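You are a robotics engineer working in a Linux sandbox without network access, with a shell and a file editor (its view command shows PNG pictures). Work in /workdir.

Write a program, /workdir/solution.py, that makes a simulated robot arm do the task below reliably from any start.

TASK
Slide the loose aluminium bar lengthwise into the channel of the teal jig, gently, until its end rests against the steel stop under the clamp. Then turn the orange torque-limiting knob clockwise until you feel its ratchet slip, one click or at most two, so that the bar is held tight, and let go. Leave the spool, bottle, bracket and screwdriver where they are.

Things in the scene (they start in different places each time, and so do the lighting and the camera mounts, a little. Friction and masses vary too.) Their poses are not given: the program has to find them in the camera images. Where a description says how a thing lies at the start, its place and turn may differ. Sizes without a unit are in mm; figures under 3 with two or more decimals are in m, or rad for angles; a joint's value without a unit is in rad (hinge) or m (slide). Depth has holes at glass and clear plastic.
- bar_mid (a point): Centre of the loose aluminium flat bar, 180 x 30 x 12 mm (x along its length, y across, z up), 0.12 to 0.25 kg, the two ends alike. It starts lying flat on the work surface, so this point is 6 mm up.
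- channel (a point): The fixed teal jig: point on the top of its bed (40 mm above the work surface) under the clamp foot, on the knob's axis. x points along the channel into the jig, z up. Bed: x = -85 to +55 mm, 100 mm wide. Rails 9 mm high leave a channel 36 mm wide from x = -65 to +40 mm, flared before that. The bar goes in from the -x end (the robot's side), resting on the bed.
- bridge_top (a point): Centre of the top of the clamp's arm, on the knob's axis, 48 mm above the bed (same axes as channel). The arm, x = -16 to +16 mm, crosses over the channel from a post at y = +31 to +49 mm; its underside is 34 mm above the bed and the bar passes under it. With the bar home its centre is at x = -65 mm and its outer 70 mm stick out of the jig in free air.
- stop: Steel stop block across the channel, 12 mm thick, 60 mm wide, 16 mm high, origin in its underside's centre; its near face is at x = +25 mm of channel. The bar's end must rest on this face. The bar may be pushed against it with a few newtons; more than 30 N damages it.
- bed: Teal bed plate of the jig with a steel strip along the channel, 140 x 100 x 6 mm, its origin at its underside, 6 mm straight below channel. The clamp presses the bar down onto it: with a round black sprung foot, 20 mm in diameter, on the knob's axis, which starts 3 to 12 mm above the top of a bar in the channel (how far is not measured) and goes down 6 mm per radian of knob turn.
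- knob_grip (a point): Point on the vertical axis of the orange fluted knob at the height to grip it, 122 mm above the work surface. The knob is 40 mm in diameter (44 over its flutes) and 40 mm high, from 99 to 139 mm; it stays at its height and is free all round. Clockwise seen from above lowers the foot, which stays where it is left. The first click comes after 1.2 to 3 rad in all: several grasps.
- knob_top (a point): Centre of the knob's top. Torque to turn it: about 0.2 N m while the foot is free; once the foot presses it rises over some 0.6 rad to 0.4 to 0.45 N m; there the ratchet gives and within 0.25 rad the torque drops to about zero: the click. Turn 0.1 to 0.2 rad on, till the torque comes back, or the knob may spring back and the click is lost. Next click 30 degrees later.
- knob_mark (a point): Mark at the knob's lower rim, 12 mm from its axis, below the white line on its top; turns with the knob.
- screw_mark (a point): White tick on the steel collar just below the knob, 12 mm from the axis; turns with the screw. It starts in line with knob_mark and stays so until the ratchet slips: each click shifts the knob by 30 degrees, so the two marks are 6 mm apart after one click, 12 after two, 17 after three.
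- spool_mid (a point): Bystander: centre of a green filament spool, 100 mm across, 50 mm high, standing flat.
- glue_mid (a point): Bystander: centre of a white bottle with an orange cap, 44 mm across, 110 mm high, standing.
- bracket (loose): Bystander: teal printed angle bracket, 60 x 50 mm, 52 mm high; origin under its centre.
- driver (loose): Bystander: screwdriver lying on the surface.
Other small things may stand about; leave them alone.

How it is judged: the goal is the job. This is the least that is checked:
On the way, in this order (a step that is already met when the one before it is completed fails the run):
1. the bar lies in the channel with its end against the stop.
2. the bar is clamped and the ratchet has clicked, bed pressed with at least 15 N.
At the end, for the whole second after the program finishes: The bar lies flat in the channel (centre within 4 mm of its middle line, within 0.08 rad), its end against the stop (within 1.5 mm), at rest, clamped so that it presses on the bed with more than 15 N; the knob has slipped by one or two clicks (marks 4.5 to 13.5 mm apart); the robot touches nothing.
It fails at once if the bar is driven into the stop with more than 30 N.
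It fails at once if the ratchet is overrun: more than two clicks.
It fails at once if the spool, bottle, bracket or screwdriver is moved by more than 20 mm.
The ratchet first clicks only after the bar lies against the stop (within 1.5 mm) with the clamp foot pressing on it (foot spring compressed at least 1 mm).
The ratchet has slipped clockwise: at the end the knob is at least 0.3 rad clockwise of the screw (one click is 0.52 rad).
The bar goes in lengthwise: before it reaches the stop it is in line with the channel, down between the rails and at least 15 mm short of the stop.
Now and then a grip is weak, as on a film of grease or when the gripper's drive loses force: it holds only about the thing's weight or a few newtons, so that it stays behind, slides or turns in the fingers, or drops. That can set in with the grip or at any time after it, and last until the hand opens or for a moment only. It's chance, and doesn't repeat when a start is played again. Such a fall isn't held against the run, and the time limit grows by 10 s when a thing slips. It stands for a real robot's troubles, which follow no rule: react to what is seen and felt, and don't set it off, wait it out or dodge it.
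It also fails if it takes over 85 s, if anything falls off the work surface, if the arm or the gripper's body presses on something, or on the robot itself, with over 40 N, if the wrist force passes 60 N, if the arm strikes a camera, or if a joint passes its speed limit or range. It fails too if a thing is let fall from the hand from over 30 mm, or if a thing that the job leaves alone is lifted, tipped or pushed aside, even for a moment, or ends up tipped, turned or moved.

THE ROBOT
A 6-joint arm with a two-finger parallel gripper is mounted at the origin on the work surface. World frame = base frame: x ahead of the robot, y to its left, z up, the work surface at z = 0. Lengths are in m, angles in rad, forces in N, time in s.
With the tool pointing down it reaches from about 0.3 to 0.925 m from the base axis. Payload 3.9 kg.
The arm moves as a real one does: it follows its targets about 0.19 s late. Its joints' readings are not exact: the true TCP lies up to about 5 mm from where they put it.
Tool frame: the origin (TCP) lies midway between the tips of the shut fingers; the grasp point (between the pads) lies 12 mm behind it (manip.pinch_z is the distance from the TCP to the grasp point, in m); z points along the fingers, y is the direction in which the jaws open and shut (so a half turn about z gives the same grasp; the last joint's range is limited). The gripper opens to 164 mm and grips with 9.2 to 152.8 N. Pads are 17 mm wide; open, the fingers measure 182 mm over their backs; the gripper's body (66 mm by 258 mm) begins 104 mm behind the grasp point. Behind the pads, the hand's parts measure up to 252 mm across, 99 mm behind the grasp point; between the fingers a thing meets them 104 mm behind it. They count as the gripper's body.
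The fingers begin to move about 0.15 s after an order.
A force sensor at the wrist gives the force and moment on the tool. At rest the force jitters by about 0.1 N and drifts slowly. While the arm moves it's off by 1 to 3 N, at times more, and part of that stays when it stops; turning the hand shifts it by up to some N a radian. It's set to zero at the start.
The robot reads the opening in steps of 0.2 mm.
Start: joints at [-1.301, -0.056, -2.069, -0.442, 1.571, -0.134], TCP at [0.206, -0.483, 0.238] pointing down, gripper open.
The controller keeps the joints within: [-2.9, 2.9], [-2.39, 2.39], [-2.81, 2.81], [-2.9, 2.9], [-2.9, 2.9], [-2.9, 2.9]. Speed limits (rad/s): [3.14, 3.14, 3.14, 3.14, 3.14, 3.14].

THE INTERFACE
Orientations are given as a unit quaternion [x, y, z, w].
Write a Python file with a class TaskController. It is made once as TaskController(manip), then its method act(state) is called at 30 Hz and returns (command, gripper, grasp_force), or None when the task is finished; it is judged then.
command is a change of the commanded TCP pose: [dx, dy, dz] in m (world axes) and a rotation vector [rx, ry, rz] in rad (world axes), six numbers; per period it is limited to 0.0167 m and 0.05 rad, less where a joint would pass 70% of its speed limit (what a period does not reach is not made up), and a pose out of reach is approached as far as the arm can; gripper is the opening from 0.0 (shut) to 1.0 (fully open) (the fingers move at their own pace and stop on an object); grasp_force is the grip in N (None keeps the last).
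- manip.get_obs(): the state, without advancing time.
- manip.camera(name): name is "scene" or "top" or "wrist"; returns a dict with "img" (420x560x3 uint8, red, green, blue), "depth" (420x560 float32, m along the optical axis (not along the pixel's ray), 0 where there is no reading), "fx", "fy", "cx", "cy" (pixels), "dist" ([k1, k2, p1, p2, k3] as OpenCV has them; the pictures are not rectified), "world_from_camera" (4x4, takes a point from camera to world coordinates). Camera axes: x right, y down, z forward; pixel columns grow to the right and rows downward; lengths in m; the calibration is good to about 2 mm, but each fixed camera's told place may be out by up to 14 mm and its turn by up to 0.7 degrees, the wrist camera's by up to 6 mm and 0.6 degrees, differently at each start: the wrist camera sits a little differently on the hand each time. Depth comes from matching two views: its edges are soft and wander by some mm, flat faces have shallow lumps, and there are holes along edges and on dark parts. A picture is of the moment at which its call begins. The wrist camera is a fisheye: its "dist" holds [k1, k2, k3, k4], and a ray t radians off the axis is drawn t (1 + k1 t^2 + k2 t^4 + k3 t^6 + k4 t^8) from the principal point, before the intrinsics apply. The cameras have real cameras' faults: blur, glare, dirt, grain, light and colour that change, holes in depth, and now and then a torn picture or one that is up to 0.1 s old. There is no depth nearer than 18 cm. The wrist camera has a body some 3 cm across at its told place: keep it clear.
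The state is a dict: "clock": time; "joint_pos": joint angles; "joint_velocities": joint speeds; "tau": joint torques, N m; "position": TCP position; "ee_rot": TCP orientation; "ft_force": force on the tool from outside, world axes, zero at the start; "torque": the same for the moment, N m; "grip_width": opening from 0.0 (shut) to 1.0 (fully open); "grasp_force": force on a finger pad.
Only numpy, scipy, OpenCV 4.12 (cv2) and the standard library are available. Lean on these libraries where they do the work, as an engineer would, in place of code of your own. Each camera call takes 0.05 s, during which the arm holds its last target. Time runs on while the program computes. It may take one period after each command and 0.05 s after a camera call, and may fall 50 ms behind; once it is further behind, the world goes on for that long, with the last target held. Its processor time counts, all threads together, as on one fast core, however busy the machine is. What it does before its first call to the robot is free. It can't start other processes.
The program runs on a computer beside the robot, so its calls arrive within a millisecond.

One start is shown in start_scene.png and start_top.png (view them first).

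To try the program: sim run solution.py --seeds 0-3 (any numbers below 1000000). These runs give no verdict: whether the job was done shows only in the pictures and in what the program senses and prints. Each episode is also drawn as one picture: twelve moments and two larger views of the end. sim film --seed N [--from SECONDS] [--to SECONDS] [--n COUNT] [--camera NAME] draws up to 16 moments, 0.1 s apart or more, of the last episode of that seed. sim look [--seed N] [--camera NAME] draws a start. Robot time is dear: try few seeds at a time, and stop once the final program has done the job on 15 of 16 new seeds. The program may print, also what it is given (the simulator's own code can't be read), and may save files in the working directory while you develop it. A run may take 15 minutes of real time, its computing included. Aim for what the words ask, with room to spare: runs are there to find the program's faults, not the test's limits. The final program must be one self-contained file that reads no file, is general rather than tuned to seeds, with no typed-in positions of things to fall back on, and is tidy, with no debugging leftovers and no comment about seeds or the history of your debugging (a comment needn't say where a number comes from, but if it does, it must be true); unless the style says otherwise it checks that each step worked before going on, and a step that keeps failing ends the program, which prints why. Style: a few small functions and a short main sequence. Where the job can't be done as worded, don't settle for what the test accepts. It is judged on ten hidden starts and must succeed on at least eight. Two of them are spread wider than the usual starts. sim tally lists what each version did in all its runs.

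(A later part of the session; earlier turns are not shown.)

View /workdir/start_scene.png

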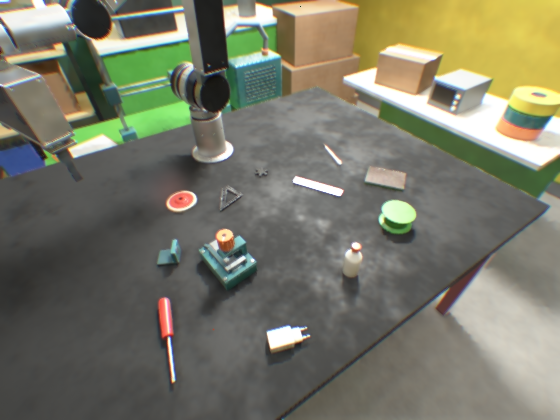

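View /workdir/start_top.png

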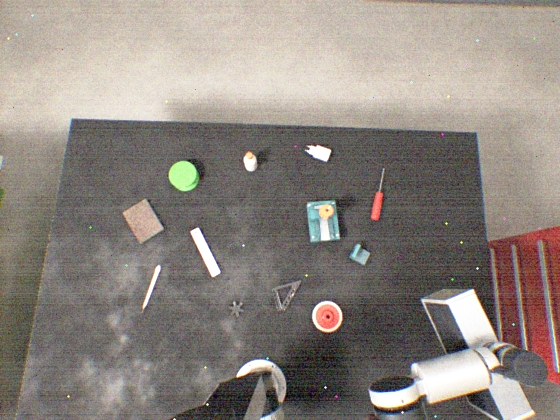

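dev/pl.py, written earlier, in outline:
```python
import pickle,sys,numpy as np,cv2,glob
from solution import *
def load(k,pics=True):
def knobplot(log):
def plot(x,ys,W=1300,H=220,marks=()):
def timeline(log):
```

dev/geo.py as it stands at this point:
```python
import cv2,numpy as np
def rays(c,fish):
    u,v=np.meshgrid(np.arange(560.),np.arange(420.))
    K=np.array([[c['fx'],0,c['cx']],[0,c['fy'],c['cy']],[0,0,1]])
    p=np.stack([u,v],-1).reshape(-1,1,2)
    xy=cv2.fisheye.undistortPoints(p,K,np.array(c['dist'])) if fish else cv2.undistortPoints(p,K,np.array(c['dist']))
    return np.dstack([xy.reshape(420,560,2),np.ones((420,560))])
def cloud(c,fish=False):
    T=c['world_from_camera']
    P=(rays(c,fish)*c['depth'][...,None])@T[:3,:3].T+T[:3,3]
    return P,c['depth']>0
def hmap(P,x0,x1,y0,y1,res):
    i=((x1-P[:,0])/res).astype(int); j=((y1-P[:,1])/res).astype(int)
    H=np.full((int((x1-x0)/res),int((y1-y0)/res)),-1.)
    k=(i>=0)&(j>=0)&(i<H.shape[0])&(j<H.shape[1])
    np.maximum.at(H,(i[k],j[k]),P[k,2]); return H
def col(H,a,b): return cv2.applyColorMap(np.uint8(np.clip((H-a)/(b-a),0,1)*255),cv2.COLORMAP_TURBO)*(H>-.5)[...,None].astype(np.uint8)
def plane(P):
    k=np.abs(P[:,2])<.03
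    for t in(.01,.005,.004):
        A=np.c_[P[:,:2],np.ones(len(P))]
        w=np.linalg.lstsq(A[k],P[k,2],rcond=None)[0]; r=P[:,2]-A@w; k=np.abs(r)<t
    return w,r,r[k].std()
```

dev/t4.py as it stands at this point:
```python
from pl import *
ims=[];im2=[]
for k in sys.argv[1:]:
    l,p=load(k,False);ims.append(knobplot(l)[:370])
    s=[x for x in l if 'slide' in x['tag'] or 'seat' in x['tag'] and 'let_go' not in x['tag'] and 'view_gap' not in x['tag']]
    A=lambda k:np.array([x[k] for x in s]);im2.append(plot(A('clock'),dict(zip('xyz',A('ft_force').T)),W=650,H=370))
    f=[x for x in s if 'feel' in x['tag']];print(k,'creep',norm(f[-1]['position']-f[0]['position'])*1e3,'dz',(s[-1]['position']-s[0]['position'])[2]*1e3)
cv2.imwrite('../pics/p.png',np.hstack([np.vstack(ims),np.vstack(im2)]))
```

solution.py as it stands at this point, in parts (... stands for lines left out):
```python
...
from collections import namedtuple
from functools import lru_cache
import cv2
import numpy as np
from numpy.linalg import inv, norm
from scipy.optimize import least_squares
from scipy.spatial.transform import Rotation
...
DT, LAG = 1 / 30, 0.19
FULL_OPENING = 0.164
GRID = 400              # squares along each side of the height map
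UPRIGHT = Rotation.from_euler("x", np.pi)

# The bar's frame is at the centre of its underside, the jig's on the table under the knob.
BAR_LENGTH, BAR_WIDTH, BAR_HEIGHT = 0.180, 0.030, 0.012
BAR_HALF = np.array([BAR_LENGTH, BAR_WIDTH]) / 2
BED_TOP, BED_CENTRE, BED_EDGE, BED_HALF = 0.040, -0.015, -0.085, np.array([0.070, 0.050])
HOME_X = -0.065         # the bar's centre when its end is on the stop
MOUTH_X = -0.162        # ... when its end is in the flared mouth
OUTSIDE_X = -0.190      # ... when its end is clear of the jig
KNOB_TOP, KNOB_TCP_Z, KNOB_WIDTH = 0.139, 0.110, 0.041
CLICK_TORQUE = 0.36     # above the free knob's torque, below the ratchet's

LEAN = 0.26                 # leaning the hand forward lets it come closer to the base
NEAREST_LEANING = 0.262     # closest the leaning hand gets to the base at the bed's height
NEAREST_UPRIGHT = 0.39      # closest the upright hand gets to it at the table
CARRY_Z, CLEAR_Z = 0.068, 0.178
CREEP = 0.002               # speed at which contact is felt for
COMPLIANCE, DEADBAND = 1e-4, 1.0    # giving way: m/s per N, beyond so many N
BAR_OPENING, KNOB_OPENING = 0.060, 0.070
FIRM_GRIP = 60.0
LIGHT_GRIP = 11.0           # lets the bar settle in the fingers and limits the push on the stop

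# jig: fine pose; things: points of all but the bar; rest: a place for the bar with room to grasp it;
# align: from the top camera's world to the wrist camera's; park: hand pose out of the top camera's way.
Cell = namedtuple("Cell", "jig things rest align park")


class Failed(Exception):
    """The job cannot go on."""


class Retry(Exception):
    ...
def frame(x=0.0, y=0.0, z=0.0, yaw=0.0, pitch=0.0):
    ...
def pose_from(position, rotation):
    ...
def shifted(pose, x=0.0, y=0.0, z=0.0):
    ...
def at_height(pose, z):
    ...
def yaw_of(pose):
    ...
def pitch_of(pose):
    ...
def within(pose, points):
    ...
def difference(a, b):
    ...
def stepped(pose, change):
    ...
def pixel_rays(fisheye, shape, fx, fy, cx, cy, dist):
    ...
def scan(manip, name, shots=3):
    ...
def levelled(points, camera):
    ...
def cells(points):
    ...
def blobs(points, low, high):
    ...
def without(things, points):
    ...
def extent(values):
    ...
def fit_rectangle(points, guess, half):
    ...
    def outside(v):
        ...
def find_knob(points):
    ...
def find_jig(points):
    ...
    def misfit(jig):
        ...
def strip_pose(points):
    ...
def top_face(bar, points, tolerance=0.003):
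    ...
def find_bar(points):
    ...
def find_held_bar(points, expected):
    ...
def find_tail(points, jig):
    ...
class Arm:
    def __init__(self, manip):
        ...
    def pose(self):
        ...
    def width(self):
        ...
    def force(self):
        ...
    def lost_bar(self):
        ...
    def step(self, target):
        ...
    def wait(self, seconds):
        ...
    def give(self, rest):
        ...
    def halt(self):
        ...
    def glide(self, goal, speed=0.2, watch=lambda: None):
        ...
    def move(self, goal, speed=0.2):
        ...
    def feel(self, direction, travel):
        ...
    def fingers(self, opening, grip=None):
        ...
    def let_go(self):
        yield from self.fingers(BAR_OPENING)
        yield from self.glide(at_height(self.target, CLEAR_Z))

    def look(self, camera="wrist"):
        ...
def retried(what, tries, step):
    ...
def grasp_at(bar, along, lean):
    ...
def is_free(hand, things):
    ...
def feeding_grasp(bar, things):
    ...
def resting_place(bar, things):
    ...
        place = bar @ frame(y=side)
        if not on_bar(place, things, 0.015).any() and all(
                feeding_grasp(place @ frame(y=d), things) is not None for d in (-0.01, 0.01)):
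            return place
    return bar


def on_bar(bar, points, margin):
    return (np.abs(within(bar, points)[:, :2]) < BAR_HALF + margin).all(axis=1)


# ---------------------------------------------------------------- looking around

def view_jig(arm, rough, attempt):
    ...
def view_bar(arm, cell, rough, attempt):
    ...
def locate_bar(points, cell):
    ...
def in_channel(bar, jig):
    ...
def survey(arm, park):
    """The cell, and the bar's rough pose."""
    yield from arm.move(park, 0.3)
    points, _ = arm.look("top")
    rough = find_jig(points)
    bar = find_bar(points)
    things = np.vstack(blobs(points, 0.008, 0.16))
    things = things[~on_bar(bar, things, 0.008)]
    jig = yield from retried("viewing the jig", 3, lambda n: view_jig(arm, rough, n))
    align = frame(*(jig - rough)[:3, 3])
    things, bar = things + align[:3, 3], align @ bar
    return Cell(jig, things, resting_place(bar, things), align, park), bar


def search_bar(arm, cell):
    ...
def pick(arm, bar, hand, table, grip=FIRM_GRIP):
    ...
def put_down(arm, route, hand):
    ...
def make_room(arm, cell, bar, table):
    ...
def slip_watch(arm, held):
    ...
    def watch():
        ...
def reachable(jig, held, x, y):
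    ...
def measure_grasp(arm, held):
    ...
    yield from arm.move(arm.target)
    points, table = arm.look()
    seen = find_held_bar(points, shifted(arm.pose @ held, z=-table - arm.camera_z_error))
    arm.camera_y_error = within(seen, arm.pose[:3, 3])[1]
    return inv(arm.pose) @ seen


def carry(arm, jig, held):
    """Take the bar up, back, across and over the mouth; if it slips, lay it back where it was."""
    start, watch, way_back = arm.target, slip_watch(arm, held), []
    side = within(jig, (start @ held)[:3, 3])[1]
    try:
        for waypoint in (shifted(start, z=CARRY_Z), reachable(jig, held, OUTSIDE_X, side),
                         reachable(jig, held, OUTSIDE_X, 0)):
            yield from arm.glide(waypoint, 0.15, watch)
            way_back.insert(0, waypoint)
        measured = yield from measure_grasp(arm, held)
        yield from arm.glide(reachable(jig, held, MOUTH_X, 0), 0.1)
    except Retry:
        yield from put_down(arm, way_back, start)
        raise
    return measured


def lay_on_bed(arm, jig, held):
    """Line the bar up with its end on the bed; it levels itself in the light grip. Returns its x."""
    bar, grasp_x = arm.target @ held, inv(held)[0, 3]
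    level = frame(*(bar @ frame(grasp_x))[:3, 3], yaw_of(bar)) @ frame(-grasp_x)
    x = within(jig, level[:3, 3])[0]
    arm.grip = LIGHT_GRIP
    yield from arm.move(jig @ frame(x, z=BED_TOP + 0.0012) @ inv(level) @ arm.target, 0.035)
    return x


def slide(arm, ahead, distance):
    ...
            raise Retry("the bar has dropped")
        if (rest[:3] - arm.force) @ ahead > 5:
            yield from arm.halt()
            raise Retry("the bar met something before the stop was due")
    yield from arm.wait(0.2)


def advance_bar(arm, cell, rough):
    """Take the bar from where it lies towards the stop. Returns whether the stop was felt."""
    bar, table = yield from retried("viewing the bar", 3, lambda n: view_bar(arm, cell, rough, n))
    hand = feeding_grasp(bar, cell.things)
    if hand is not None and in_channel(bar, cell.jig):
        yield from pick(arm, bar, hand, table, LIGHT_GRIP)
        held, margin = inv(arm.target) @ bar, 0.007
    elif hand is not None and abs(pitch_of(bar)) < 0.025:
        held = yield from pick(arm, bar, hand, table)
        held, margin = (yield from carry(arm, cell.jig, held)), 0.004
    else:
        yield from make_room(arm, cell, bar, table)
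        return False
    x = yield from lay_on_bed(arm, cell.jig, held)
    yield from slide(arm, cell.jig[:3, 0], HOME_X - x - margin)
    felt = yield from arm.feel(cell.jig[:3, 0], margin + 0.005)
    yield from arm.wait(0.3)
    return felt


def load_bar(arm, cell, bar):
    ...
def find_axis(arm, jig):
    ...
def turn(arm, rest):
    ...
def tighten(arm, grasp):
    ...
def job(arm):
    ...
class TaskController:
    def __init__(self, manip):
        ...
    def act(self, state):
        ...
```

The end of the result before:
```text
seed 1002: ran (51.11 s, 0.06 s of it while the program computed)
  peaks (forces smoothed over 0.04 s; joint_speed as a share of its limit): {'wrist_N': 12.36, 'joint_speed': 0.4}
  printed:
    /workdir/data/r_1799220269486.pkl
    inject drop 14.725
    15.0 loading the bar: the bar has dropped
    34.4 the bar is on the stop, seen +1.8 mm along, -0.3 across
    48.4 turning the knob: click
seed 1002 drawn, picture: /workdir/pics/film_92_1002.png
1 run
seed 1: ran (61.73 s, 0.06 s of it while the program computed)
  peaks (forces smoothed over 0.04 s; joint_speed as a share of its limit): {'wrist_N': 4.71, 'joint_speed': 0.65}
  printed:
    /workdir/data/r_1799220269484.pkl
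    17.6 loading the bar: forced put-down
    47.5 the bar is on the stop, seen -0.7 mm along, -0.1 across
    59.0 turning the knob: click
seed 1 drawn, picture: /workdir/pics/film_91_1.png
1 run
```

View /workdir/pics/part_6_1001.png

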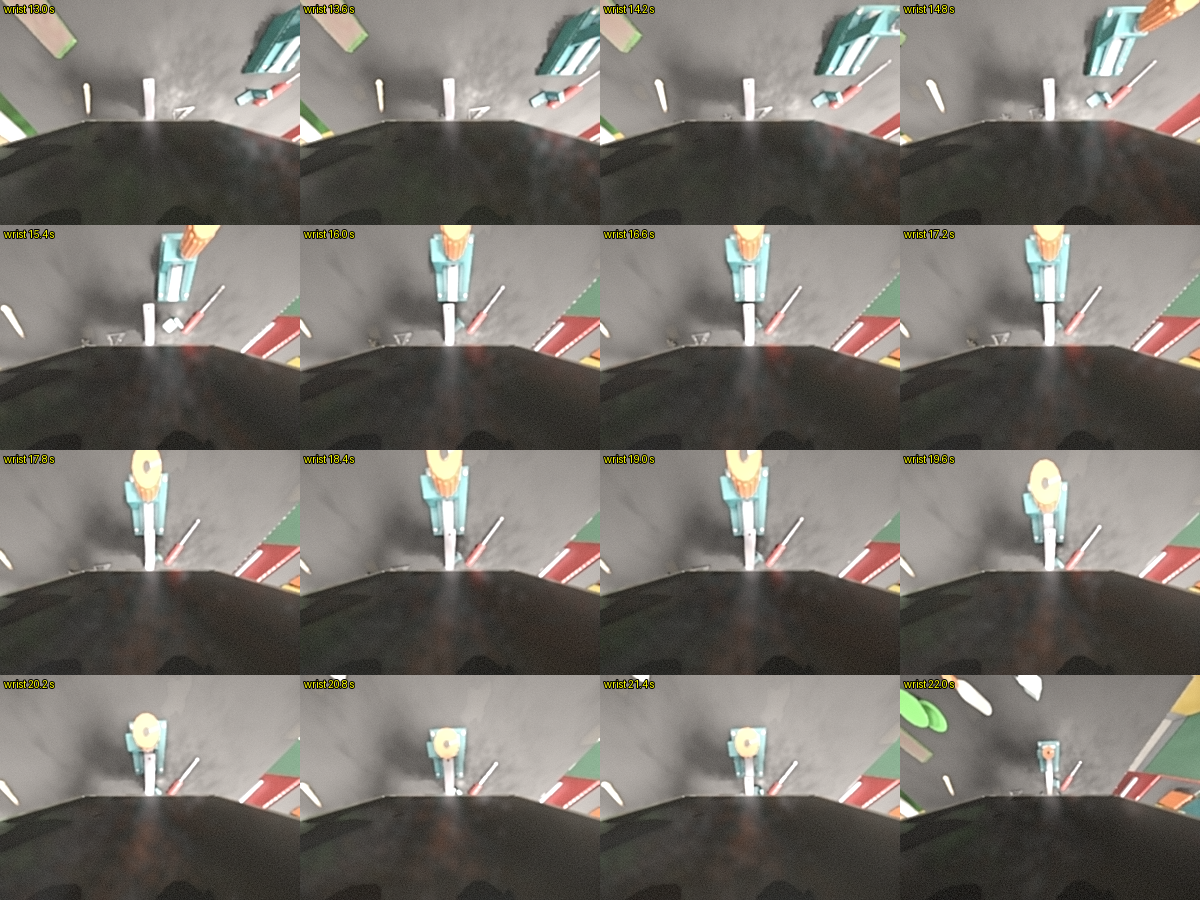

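```bash
cd /workdir; sim film --seed 1001 --from 0 --to 1 --n 4 --camera top;sim film --seed 1001 --from 17.5 --to 21 --n 4 --camera wrist; sim film --seed 1001 --from 22 --to 34 --n 4 --camera wrist; sim film --seed 1001 --from 0 --to 52 --n 4 --camera scene; python3 -c "
import cv2,glob,numpy as np,os
fs=sorted(glob.glob('pics/part_*_1001.png'),key=os.path.getmtime)[-4:];a,b,c,d=[cv2.imread(f) for f in fs]
def t(a,box):
    H,W=a.shape[:2];nx=2; ny=2;h,w=H//ny,W//nx
    return np.hstack([cv2.resize(a[j*h+int(box[0]*h):j*h+int(box[1]*h),i*w+int(box[2]*w):i*w+int(box[3]*w)],(450,450),interpolation=cv2.INTER_CUBIC) for j in range(ny) for i in range(nx)])
cv2.imwrite('pics/p.png',np.vstack([t(a,(.38,.72,.5,.755)),t(b,(.26,.58,.39,.63)),t(c,(.26,.58,.39,.63)),t(d,(.45,.8,.18,.44))]))"
```

View /workdir/pics/p.png

```text
picture: /workdir/pics/part_9_1001.png
picture: /workdir/pics/part_10_1001.png
picture: /workdir/pics/part_11_1001.png
picture: /workdir/pics/part_12_1001.png
```

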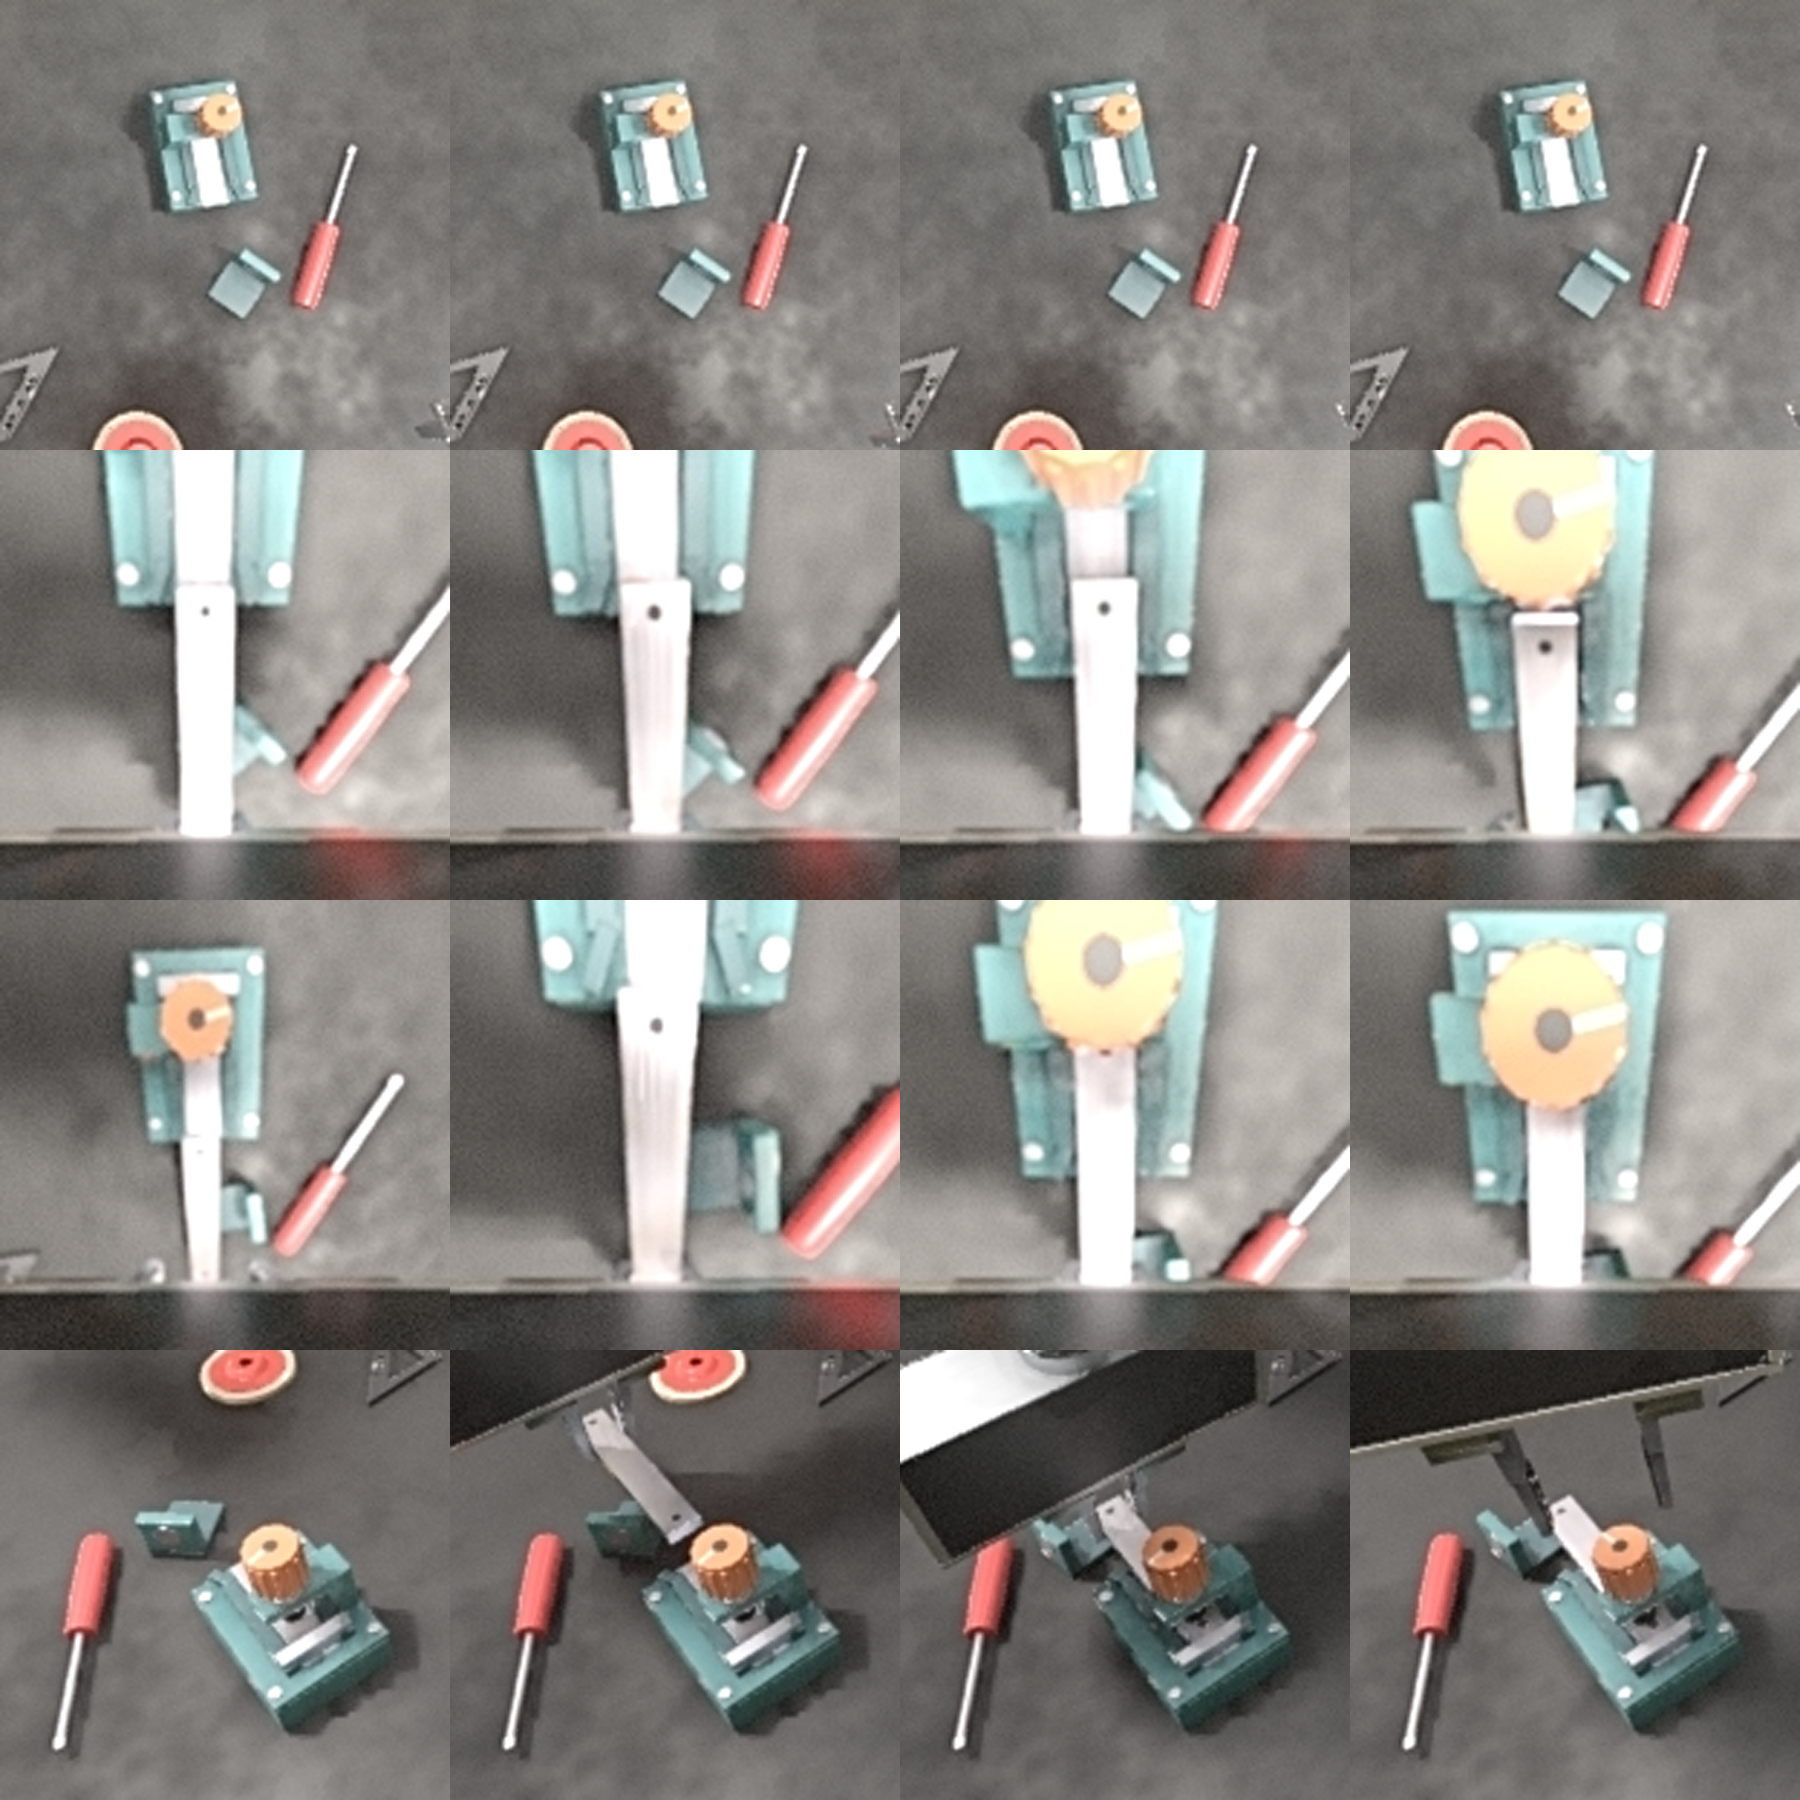

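```bash
cd /workdir; cat > dev/cor.py <<'E'
import sys,pickle,time; sys.path.insert(0,'/workdir')
from solution import *
def report(P):
    j=find_jig(P);T=within(j,np.vstack(blobs(P,.008,.16)));x,y,z=T.T
    k=(z>.033)&(x<-.095)&(x>-.33)&(abs(y)<.07)
    if k.sum()<4: return 'clear'
    T=T[k];return 'NEAR '+' '.join('%d:[%d,%d]'%(a*1e3,T[m,1].min()*1e3,T[m,1].max()*1e3) for a in np.arange(-.1,-.33,-.01) for m in [abs(T[:,0]-a)<.005] if m.any())+' z%.0f jig %s %.2f'%(T[:,2].max()*1e3,j[:2,3].round(2),yaw_of(j))
class TaskController:
    def __init__(s,m): s.m=m
    def act(s,st):
        P=levelled(*scan(s.m,'top'))[0]
        try: b=find_bar(P);T=np.vstack(blobs(P,.008,.16));T=T[~on_bar(b,T,.008)];print(report(P),'' if feeding_grasp(b,T) is not None else 'NOGRASP')
        except Retry as e: print('ERR',e)
E
sim run dev/cor.py --seeds 1000-1079 | grep -E '^seed|NEAR|ERR|NOGRASP' | grep -B1 -E 'NEAR|ERR|NOGRASP' | grep -v '^--' | cut -c1-220
cd dev; python3 -c "
from cor import *
import glob
class M:
    def __init__(s,d): s.d=d
    def camera(s,n): return s.d[n]
for f in sorted(glob.glob('../data/s_*.pkl')):
    r=report(levelled(*scan(M(pickle.load(open(f,'rb'))),'top'))[0])
    if r!='clear': print(f,r)"
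```

```text
seed 1001: ran (1.51 s, 0.06 s of it while the program computed)
    NEAR -139:[-23,-18] -149:[-26,-12] -159:[-46,-20] -169:[-53,-25] -179:[-56,-38] z54 jig [ 0.6 -0.3] 0.18 
seed 1013: ran (1.51 s, 0.06 s of it while the program computed)
    NEAR -130:[-67,-53] -139:[-65,-51] z57 jig [ 0.62 -0.28] -0.05 
seed 1024: ran (1.5 s, 0.05 s of it while the program computed)
    NEAR -179:[-68,-64] -189:[-69,-64] -199:[-69,-69] z55 jig [ 0.62 -0.27] 0.19 
seed 1032: ran (1.5 s, 0.05 s of it while the program computed)
    NEAR -169:[-68,-53] -179:[-69,-39] -189:[-52,-31] -199:[-34,-34] z54 jig [ 0.6  -0.25] 0.11 
../data/s_1799218163506.pkl NEAR -149:[41,69] -159:[42,69] z55 jig [ 0.49 -0.29] -0.03
```

```bash
cd /workdir; python3 - <<'E'
s=open('solution.py').read()
def rep(a,b):
    global s
    assert s.count(a)==1,a
    s=s.replace(a,b)
rep('''OUTSIDE_X = -0.190 ''','''DEEP_X = -0.125         # ... when its end is just short of the clamp's arm
OUTSIDE_X = -0.190 ''')
rep('''# align: from the top camera's world to the wrist camera's; park: hand pose out of the top camera's way.
Cell = namedtuple("Cell", "jig things rest align park")''','''# level_x: the bar's x from which it can lie level without it or the fingers meeting a thing;
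# align: from the top camera's world to the wrist camera's; park: hand pose out of the top camera's way.
Cell = namedtuple("Cell", "jig things rest level_x align park")''')
rep("resting_place(bar, things), align","resting_place(bar, things), level_from(jig, things), align")
rep('''def on_bar(''','''def level_from(jig, things):
    """The bar's x at which its tail and the fingers have passed all that stands before the mouth."""
    x, y, z = within(jig, things).T
    lane = (z > BED_TOP - 0.006) & (x < BED_EDGE - 0.015) & (np.abs(y) < 0.034)
    passed = x[lane] + np.where(np.abs(y[lane]) < 0.021, 0.096, 0.068)
    return min(passed.max(initial=-1.0), HOME_X - 0.007)


def feed_pitch(x, level_x):
    """How far the bar at x is tipped, tail up: level when it can be, and always under the foot."""
    past_foot = x + BAR_LENGTH / 2 + 0.010
    return np.clip(25 * (level_x - x), 0, min(0.2, 0.0025 / max(past_foot, 1e-3)))


def on_bar(''')
rep('''        yield from self.fingers(BAR_OPENING)
        yield from self.glide(at_height(self.target, CLEAR_Z))
''','''        yield from self.fingers(max(self.opening, BAR_WIDTH + 0.012))
        yield from self.glide(at_height(self.target, CLEAR_Z))
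        self.opening = BAR_OPENING
''')
rep('''def carry(arm, jig, held):''','''def carry(arm, cell, held):''')
rep('''    start, watch, way_back = arm.target, slip_watch(arm, held), []
''','''    jig, start, watch, way_back = cell.jig, arm.target, slip_watch(arm, held), []
    entry = MOUTH_X if cell.level_x < MOUTH_X else DEEP_X
''')
rep("reachable(jig, held, MOUTH_X, 0)","reachable(jig, held, entry, 0)")
rep("carry(arm, cell.jig, held)","carry(arm, cell, held)")
a=s.index("def lay_on_bed");b=s.index("def advance_bar")
s=s[:a]+'''def tipped(jig, x, pitch):
    """The turn about the leading end of a bar at x in the channel, as a change of world pose."""
    end = jig @ frame(x + BAR_LENGTH / 2, z=BED_TOP)
    return end @ frame(pitch=pitch) @ inv(end)


def lay_on_bed(arm, cell, held):
    """Line the bar up with its end on the bed; a droop settles in the light grip. Returns its x."""
    bar, grasp_x = arm.target @ held, inv(held)[0, 3]
    level = frame(*(bar @ frame(grasp_x))[:3, 3], yaw_of(bar)) @ frame(-grasp_x)
    x = within(cell.jig, level[:3, 3])[0]
    goal = tipped(cell.jig, x, feed_pitch(x, cell.level_x)) @ cell.jig @ frame(x, z=BED_TOP + 0.0012)
    arm.grip = LIGHT_GRIP
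    yield from arm.move(goal @ inv(level) @ arm.target, 0.035)
    return x


def slide(arm, cell, x, goal):
    """Slide the bar from x to the goal, slowing down and giving way to the bed and the rails."""
    rest = yield from arm.wait(0.15)
    ahead, speed = cell.jig[:3, 0], 0
    while x < goal:
        pitch = feed_pitch(x, cell.level_x)
        speed = min(speed + 0.1 * DT, 0.010 if pitch else 0.04, CREEP + 1.5 * (goal - x))
        x += speed * DT
        give = arm.give(rest)
        target = shifted(arm.target, *(give + ahead * (speed * DT - give @ ahead)))
        yield from arm.step(tipped(cell.jig, x, feed_pitch(x, cell.level_x) - pitch) @ target)
        if arm.lost_bar:
            raise Retry("the bar has dropped")
        if (rest[:3] - arm.force) @ ahead > 5:
            yield from arm.halt()
            raise Retry("the bar met something before the stop was due")
    yield from arm.wait(0.2)


'''+s[b:]
rep("lay_on_bed(arm, cell.jig, held)","lay_on_bed(arm, cell, held)")
rep("slide(arm, cell.jig[:3, 0], HOME_X - x - margin)","slide(arm, cell, x, HOME_X - margin)")
open('solution.py','w').write(s)
E
sim run dev/wrap.py --seeds 1001 & sim run dev/wrap.py --seeds 1032 & wait
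cat > dev/t8.py <<'E'
from pl import *
from geo import col,hmap
class M:
    def __init__(s,p): s.p=list(p)
    def camera(s,n): return s.p.pop(0)[2]
rows=[]
for f in sorted(glob.glob('/workdir/data/r_*.pkl'))[-2:]:
    log,pics=load(f[-10:-4]);j=find_jig(levelled(*scan(M(pics[3:]),'wrist'))[0])
    t=[l['clock'] for l in log if 'find_axis' in l['tag']][0]
    i=[n for n,p in enumerate(pics) if p[1]['clock']<=t][-3]
    r=[]
    for n in (3,i):
        P=within(j,levelled(*scan(M(pics[n:]),'wrist'))[0]);r.append(cv2.resize(col(hmap(P,-.22,.06,-.12,.08,.002),0,.08),None,fx=4,fy=4,interpolation=0))
        x,y,z=P.T;k=(z>.045)&(z<.06)&(x<-.1)&(x>-.25)&(y<(-.0175 if n>3 else .03))&(y>-.1)
        if k.any(): print(f[-10:],n,'max y',np.percentile(y[k],99)*1e3,'x there',x[k][np.argsort(y[k])[-5:]]*1e3,'mean',P[k].mean(0)*1e3)
    s=[l for l in log if 'slide' in l['tag'] or 'lay_on_bed' in l['tag'] or 'feel' in l['tag'] and 'pick' not in l['tag']]
    r.append(plot([l['clock'] for l in s],dict(zip('xyz',np.array([l['ft_force'] for l in s]).T)),W=800,H=r[0].shape[0]));rows.append(np.hstack(r))
cv2.imwrite('../pics/p.png',np.vstack(rows))
E
cd dev; python3 t8.py
```

View /workdir/pics/p.png

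```text
seed 1032: ran (40.03 s, 0.05 s of it while the program computed)
  peaks (forces smoothed over 0.04 s; joint_speed as a share of its limit): {'wrist_N': 13.31, 'joint_speed': 0.4}
  printed:
    /workdir/data/r_1799220518662.pkl
    25.0 the bar is on the stop, seen +2.0 mm along, -0.3 across
    37.3 turning the knob: click
seed 1032 drawn, picture: /workdir/pics/film_173_1032.png
1 run
seed 1001: ran (70.53 s, 0.13 s of it while the program computed)
  peaks (forces smoothed over 0.04 s; joint_speed as a share of its limit): {'wrist_N': 21.3, 'joint_speed': 0.43}
  printed:
    /workdir/data/r_1799220518655.pkl
    11.8 loading the bar: the bar has dropped
    30.0 loading the bar: the bar met something before the stop was due
    35.8 loading the bar: the hand met resistance
    41.5 loading the bar: the hand met resistance
    57.3 loading the bar: the bar met something before the stop was due
    63.1 loading the bar: the hand met resistance
    66.7 searching for the bar: the bar is not in view
    69.0 searching for the bar: the bar is not in view
    69.0 Giving up: searching for the bar failed 2 times
seed 1001 drawn, picture: /workdir/pics/film_174_1001.png
1 run
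Traceback (most recent call last):
  File "/workdir/dev/t8.py", line 9, in <module>
    t=[l['clock'] for l in log if 'find_axis' in l['tag']][0]
      ~~~~~~~~~~~~~~~~~~~~~~~~~~~~~~~~~~~~~~~~~~~~~~~~~~~~^^^
IndexError: list index out of range
```

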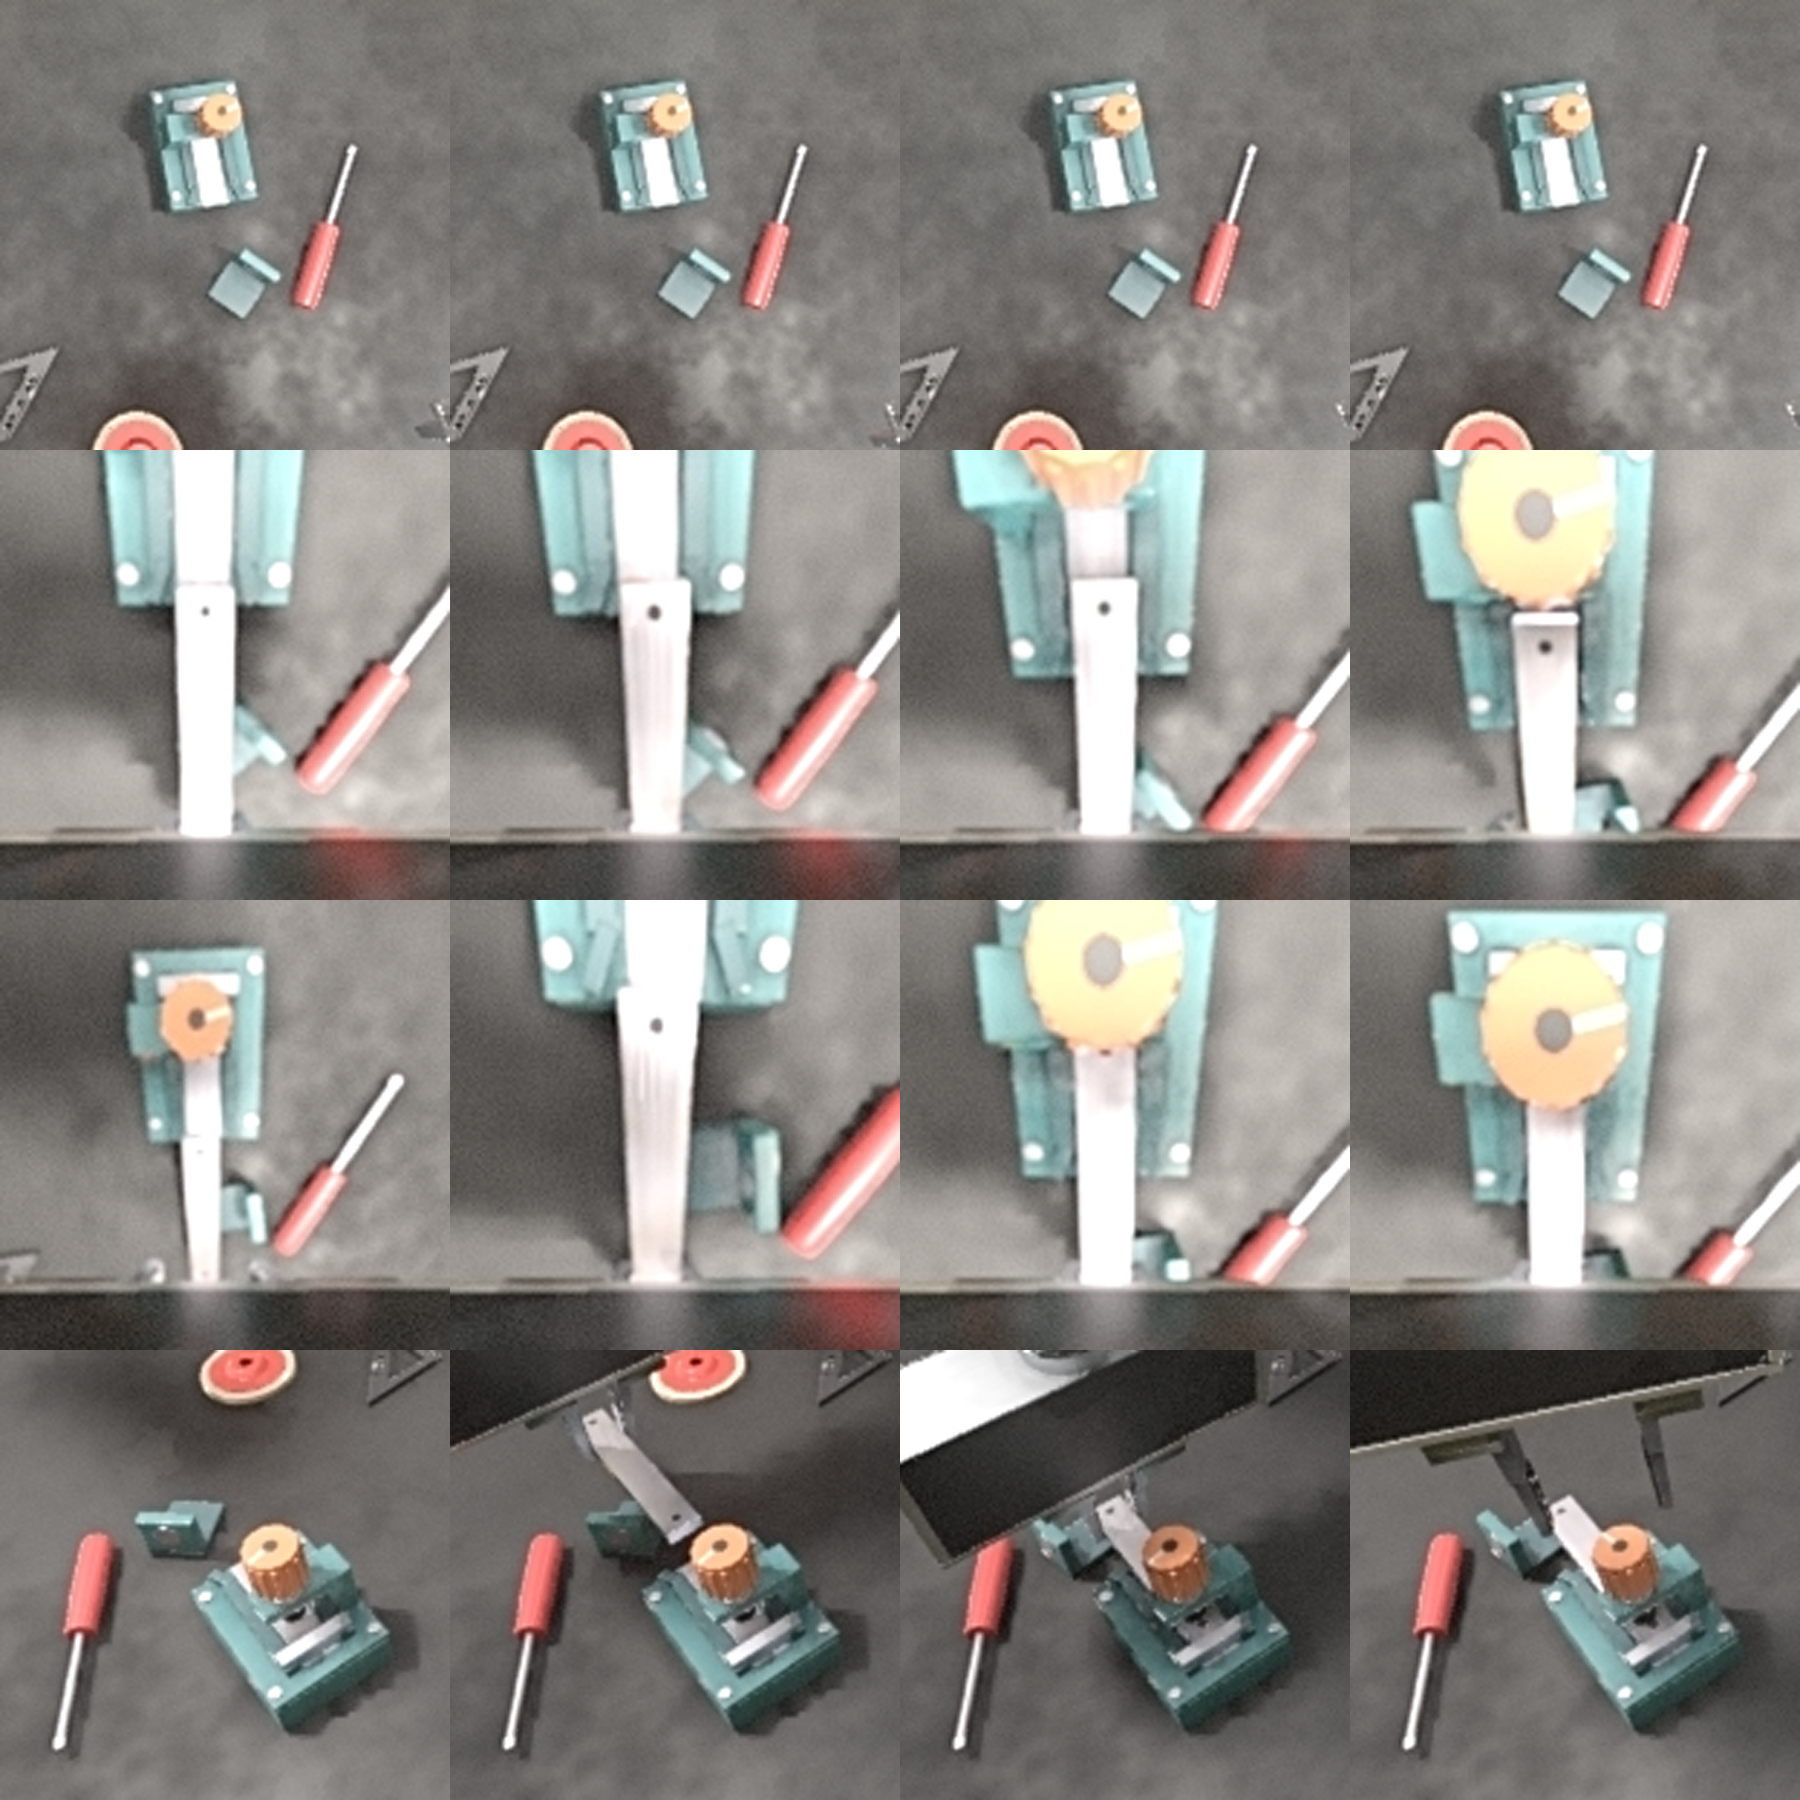

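```bash
cd /workdir/dev; sed -i "s/if 'find_axis' in l\['tag'\]\]\[0\]/if 'find_axis' in l['tag'] or 32<l['clock']][0]/" t8.py; sed -i "s/ or 'feel' in l\['tag'\] and 'pick' not in l\['tag'\]\]/ or 'feel' in l['tag'] and 'pick' not in l['tag']];s=[l for l in s if l['clock']<31];[print(round(l['clock'],1),within(j,l['position'])*1e3,l['ft_force']) for l in s[::12]]/" t8.py; python3 t8.py
```

View /workdir/pics/p.png

```text
518655.pkl 3 max y -14.311406879492468 x there [-147.72 -148.4  -150.24 -148.65 -149.52] mean [-160.34  -33.51   51.35]
518655.pkl 31 max y -18.735906650215835 x there [-146.18 -147.88 -149.68 -151.29 -153.29] mean [-161.44  -34.5    51.1 ]
23.4 [-188.31   -0.71   72.52] [ 1.08 -0.05 -1.81]
23.8 [-171.32    0.54   74.37] [ 2.1  -0.12 -1.34]
24.2 [-170.48    0.85   75.89] [ 0.04  0.34 -0.44]
24.6 [-169.71    0.67   75.94] [-0.6   0.39 -0.62]
25.0 [-165.79    0.61   75.98] [-0.72  0.65 -0.69]
25.4 [-161.72    0.66   75.97] [-0.46 -0.25 -0.28]
25.8 [-157.7     0.68   75.96] [-0.33  0.49 -0.77]
26.2 [-153.7     0.69   75.96] [-0.52  0.59 -0.72]
26.6 [-149.7     0.69   75.95] [-0.53  0.32 -0.35]
27.0 [-145.7     0.69   75.95] [-0.8   0.4  -0.64]
27.4 [-141.71    0.69   75.95] [-0.29  0.43 -0.54]
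27.8 [-137.7     0.69   75.96] [-0.51  0.07 -0.52]
28.2 [-133.85    0.8    75.78] [-1.08  0.1  -1.62]
28.6 [-130.84    0.83   70.02] [-0.48 -0.44 -0.07]
29.0 [-127.95    0.71   65.82] [-0.1  -0.43 -0.41]
29.4 [-124.44    0.64   61.71] [ 0.27 -0.25  0.29]
29.8 [-121.31   -0.65   51.72] [-3.32  3.52 17.95]
518662.pkl 3 max y -52.65778393775302 x there [-168.17 -166.47 -163.98 -167.57 -166.59] mean [-167.86  -66.79   50.62]
518662.pkl 24 max y -49.44496568538994 x there [-170.2  -171.69 -172.18 -170.   -174.33] mean [-168.36  -65.32   50.6 ]
17.1 [-188.33   -1.02   72.65] [ 1.31  1.21 -1.59]
17.4 [-174.26   -1.7    63.59] [ 1.67  0.41 -0.58]
17.9 [-173.71   -2.26   60.29] [ 0.21 -0.   -0.68]
18.2 [-172.49   -2.53   57.78] [ 0.45 -0.38 -0.52]
18.6 [-169.15   -2.35   48.79] [ 1.27 -0.16  0.24]
19.1 [-155.81   -2.39   48.12] [ 0.63  0.46 -0.57]
19.4 [-140.14   -2.27   48.18] [ 0.41 -0.47 -0.54]
19.9 [-129.83   -2.26   48.19] [ 0.45  0.51 -0.83]
20.2 [-124.2    -2.26   48.19] [-0.05 -0.08 -1.04]
20.6 [-121.15   -2.26   48.19] [ 0.47  0.22 -0.61]
21.1 [-119.51   -2.26   48.19] [ 0.5   0.05 -0.56]
21.4 [-118.91   -2.26   48.19] [ 0.46 -0.02 -0.65]
21.9 [-118.43   -2.25   48.19] [ 0.47  0.13 -0.72]
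22.2 [-117.64   -2.25   48.19] [ 0.49  0.21 -0.73]
22.6 [-116.84   -2.26   48.19] [ 0.19  0.29 -0.68]
```

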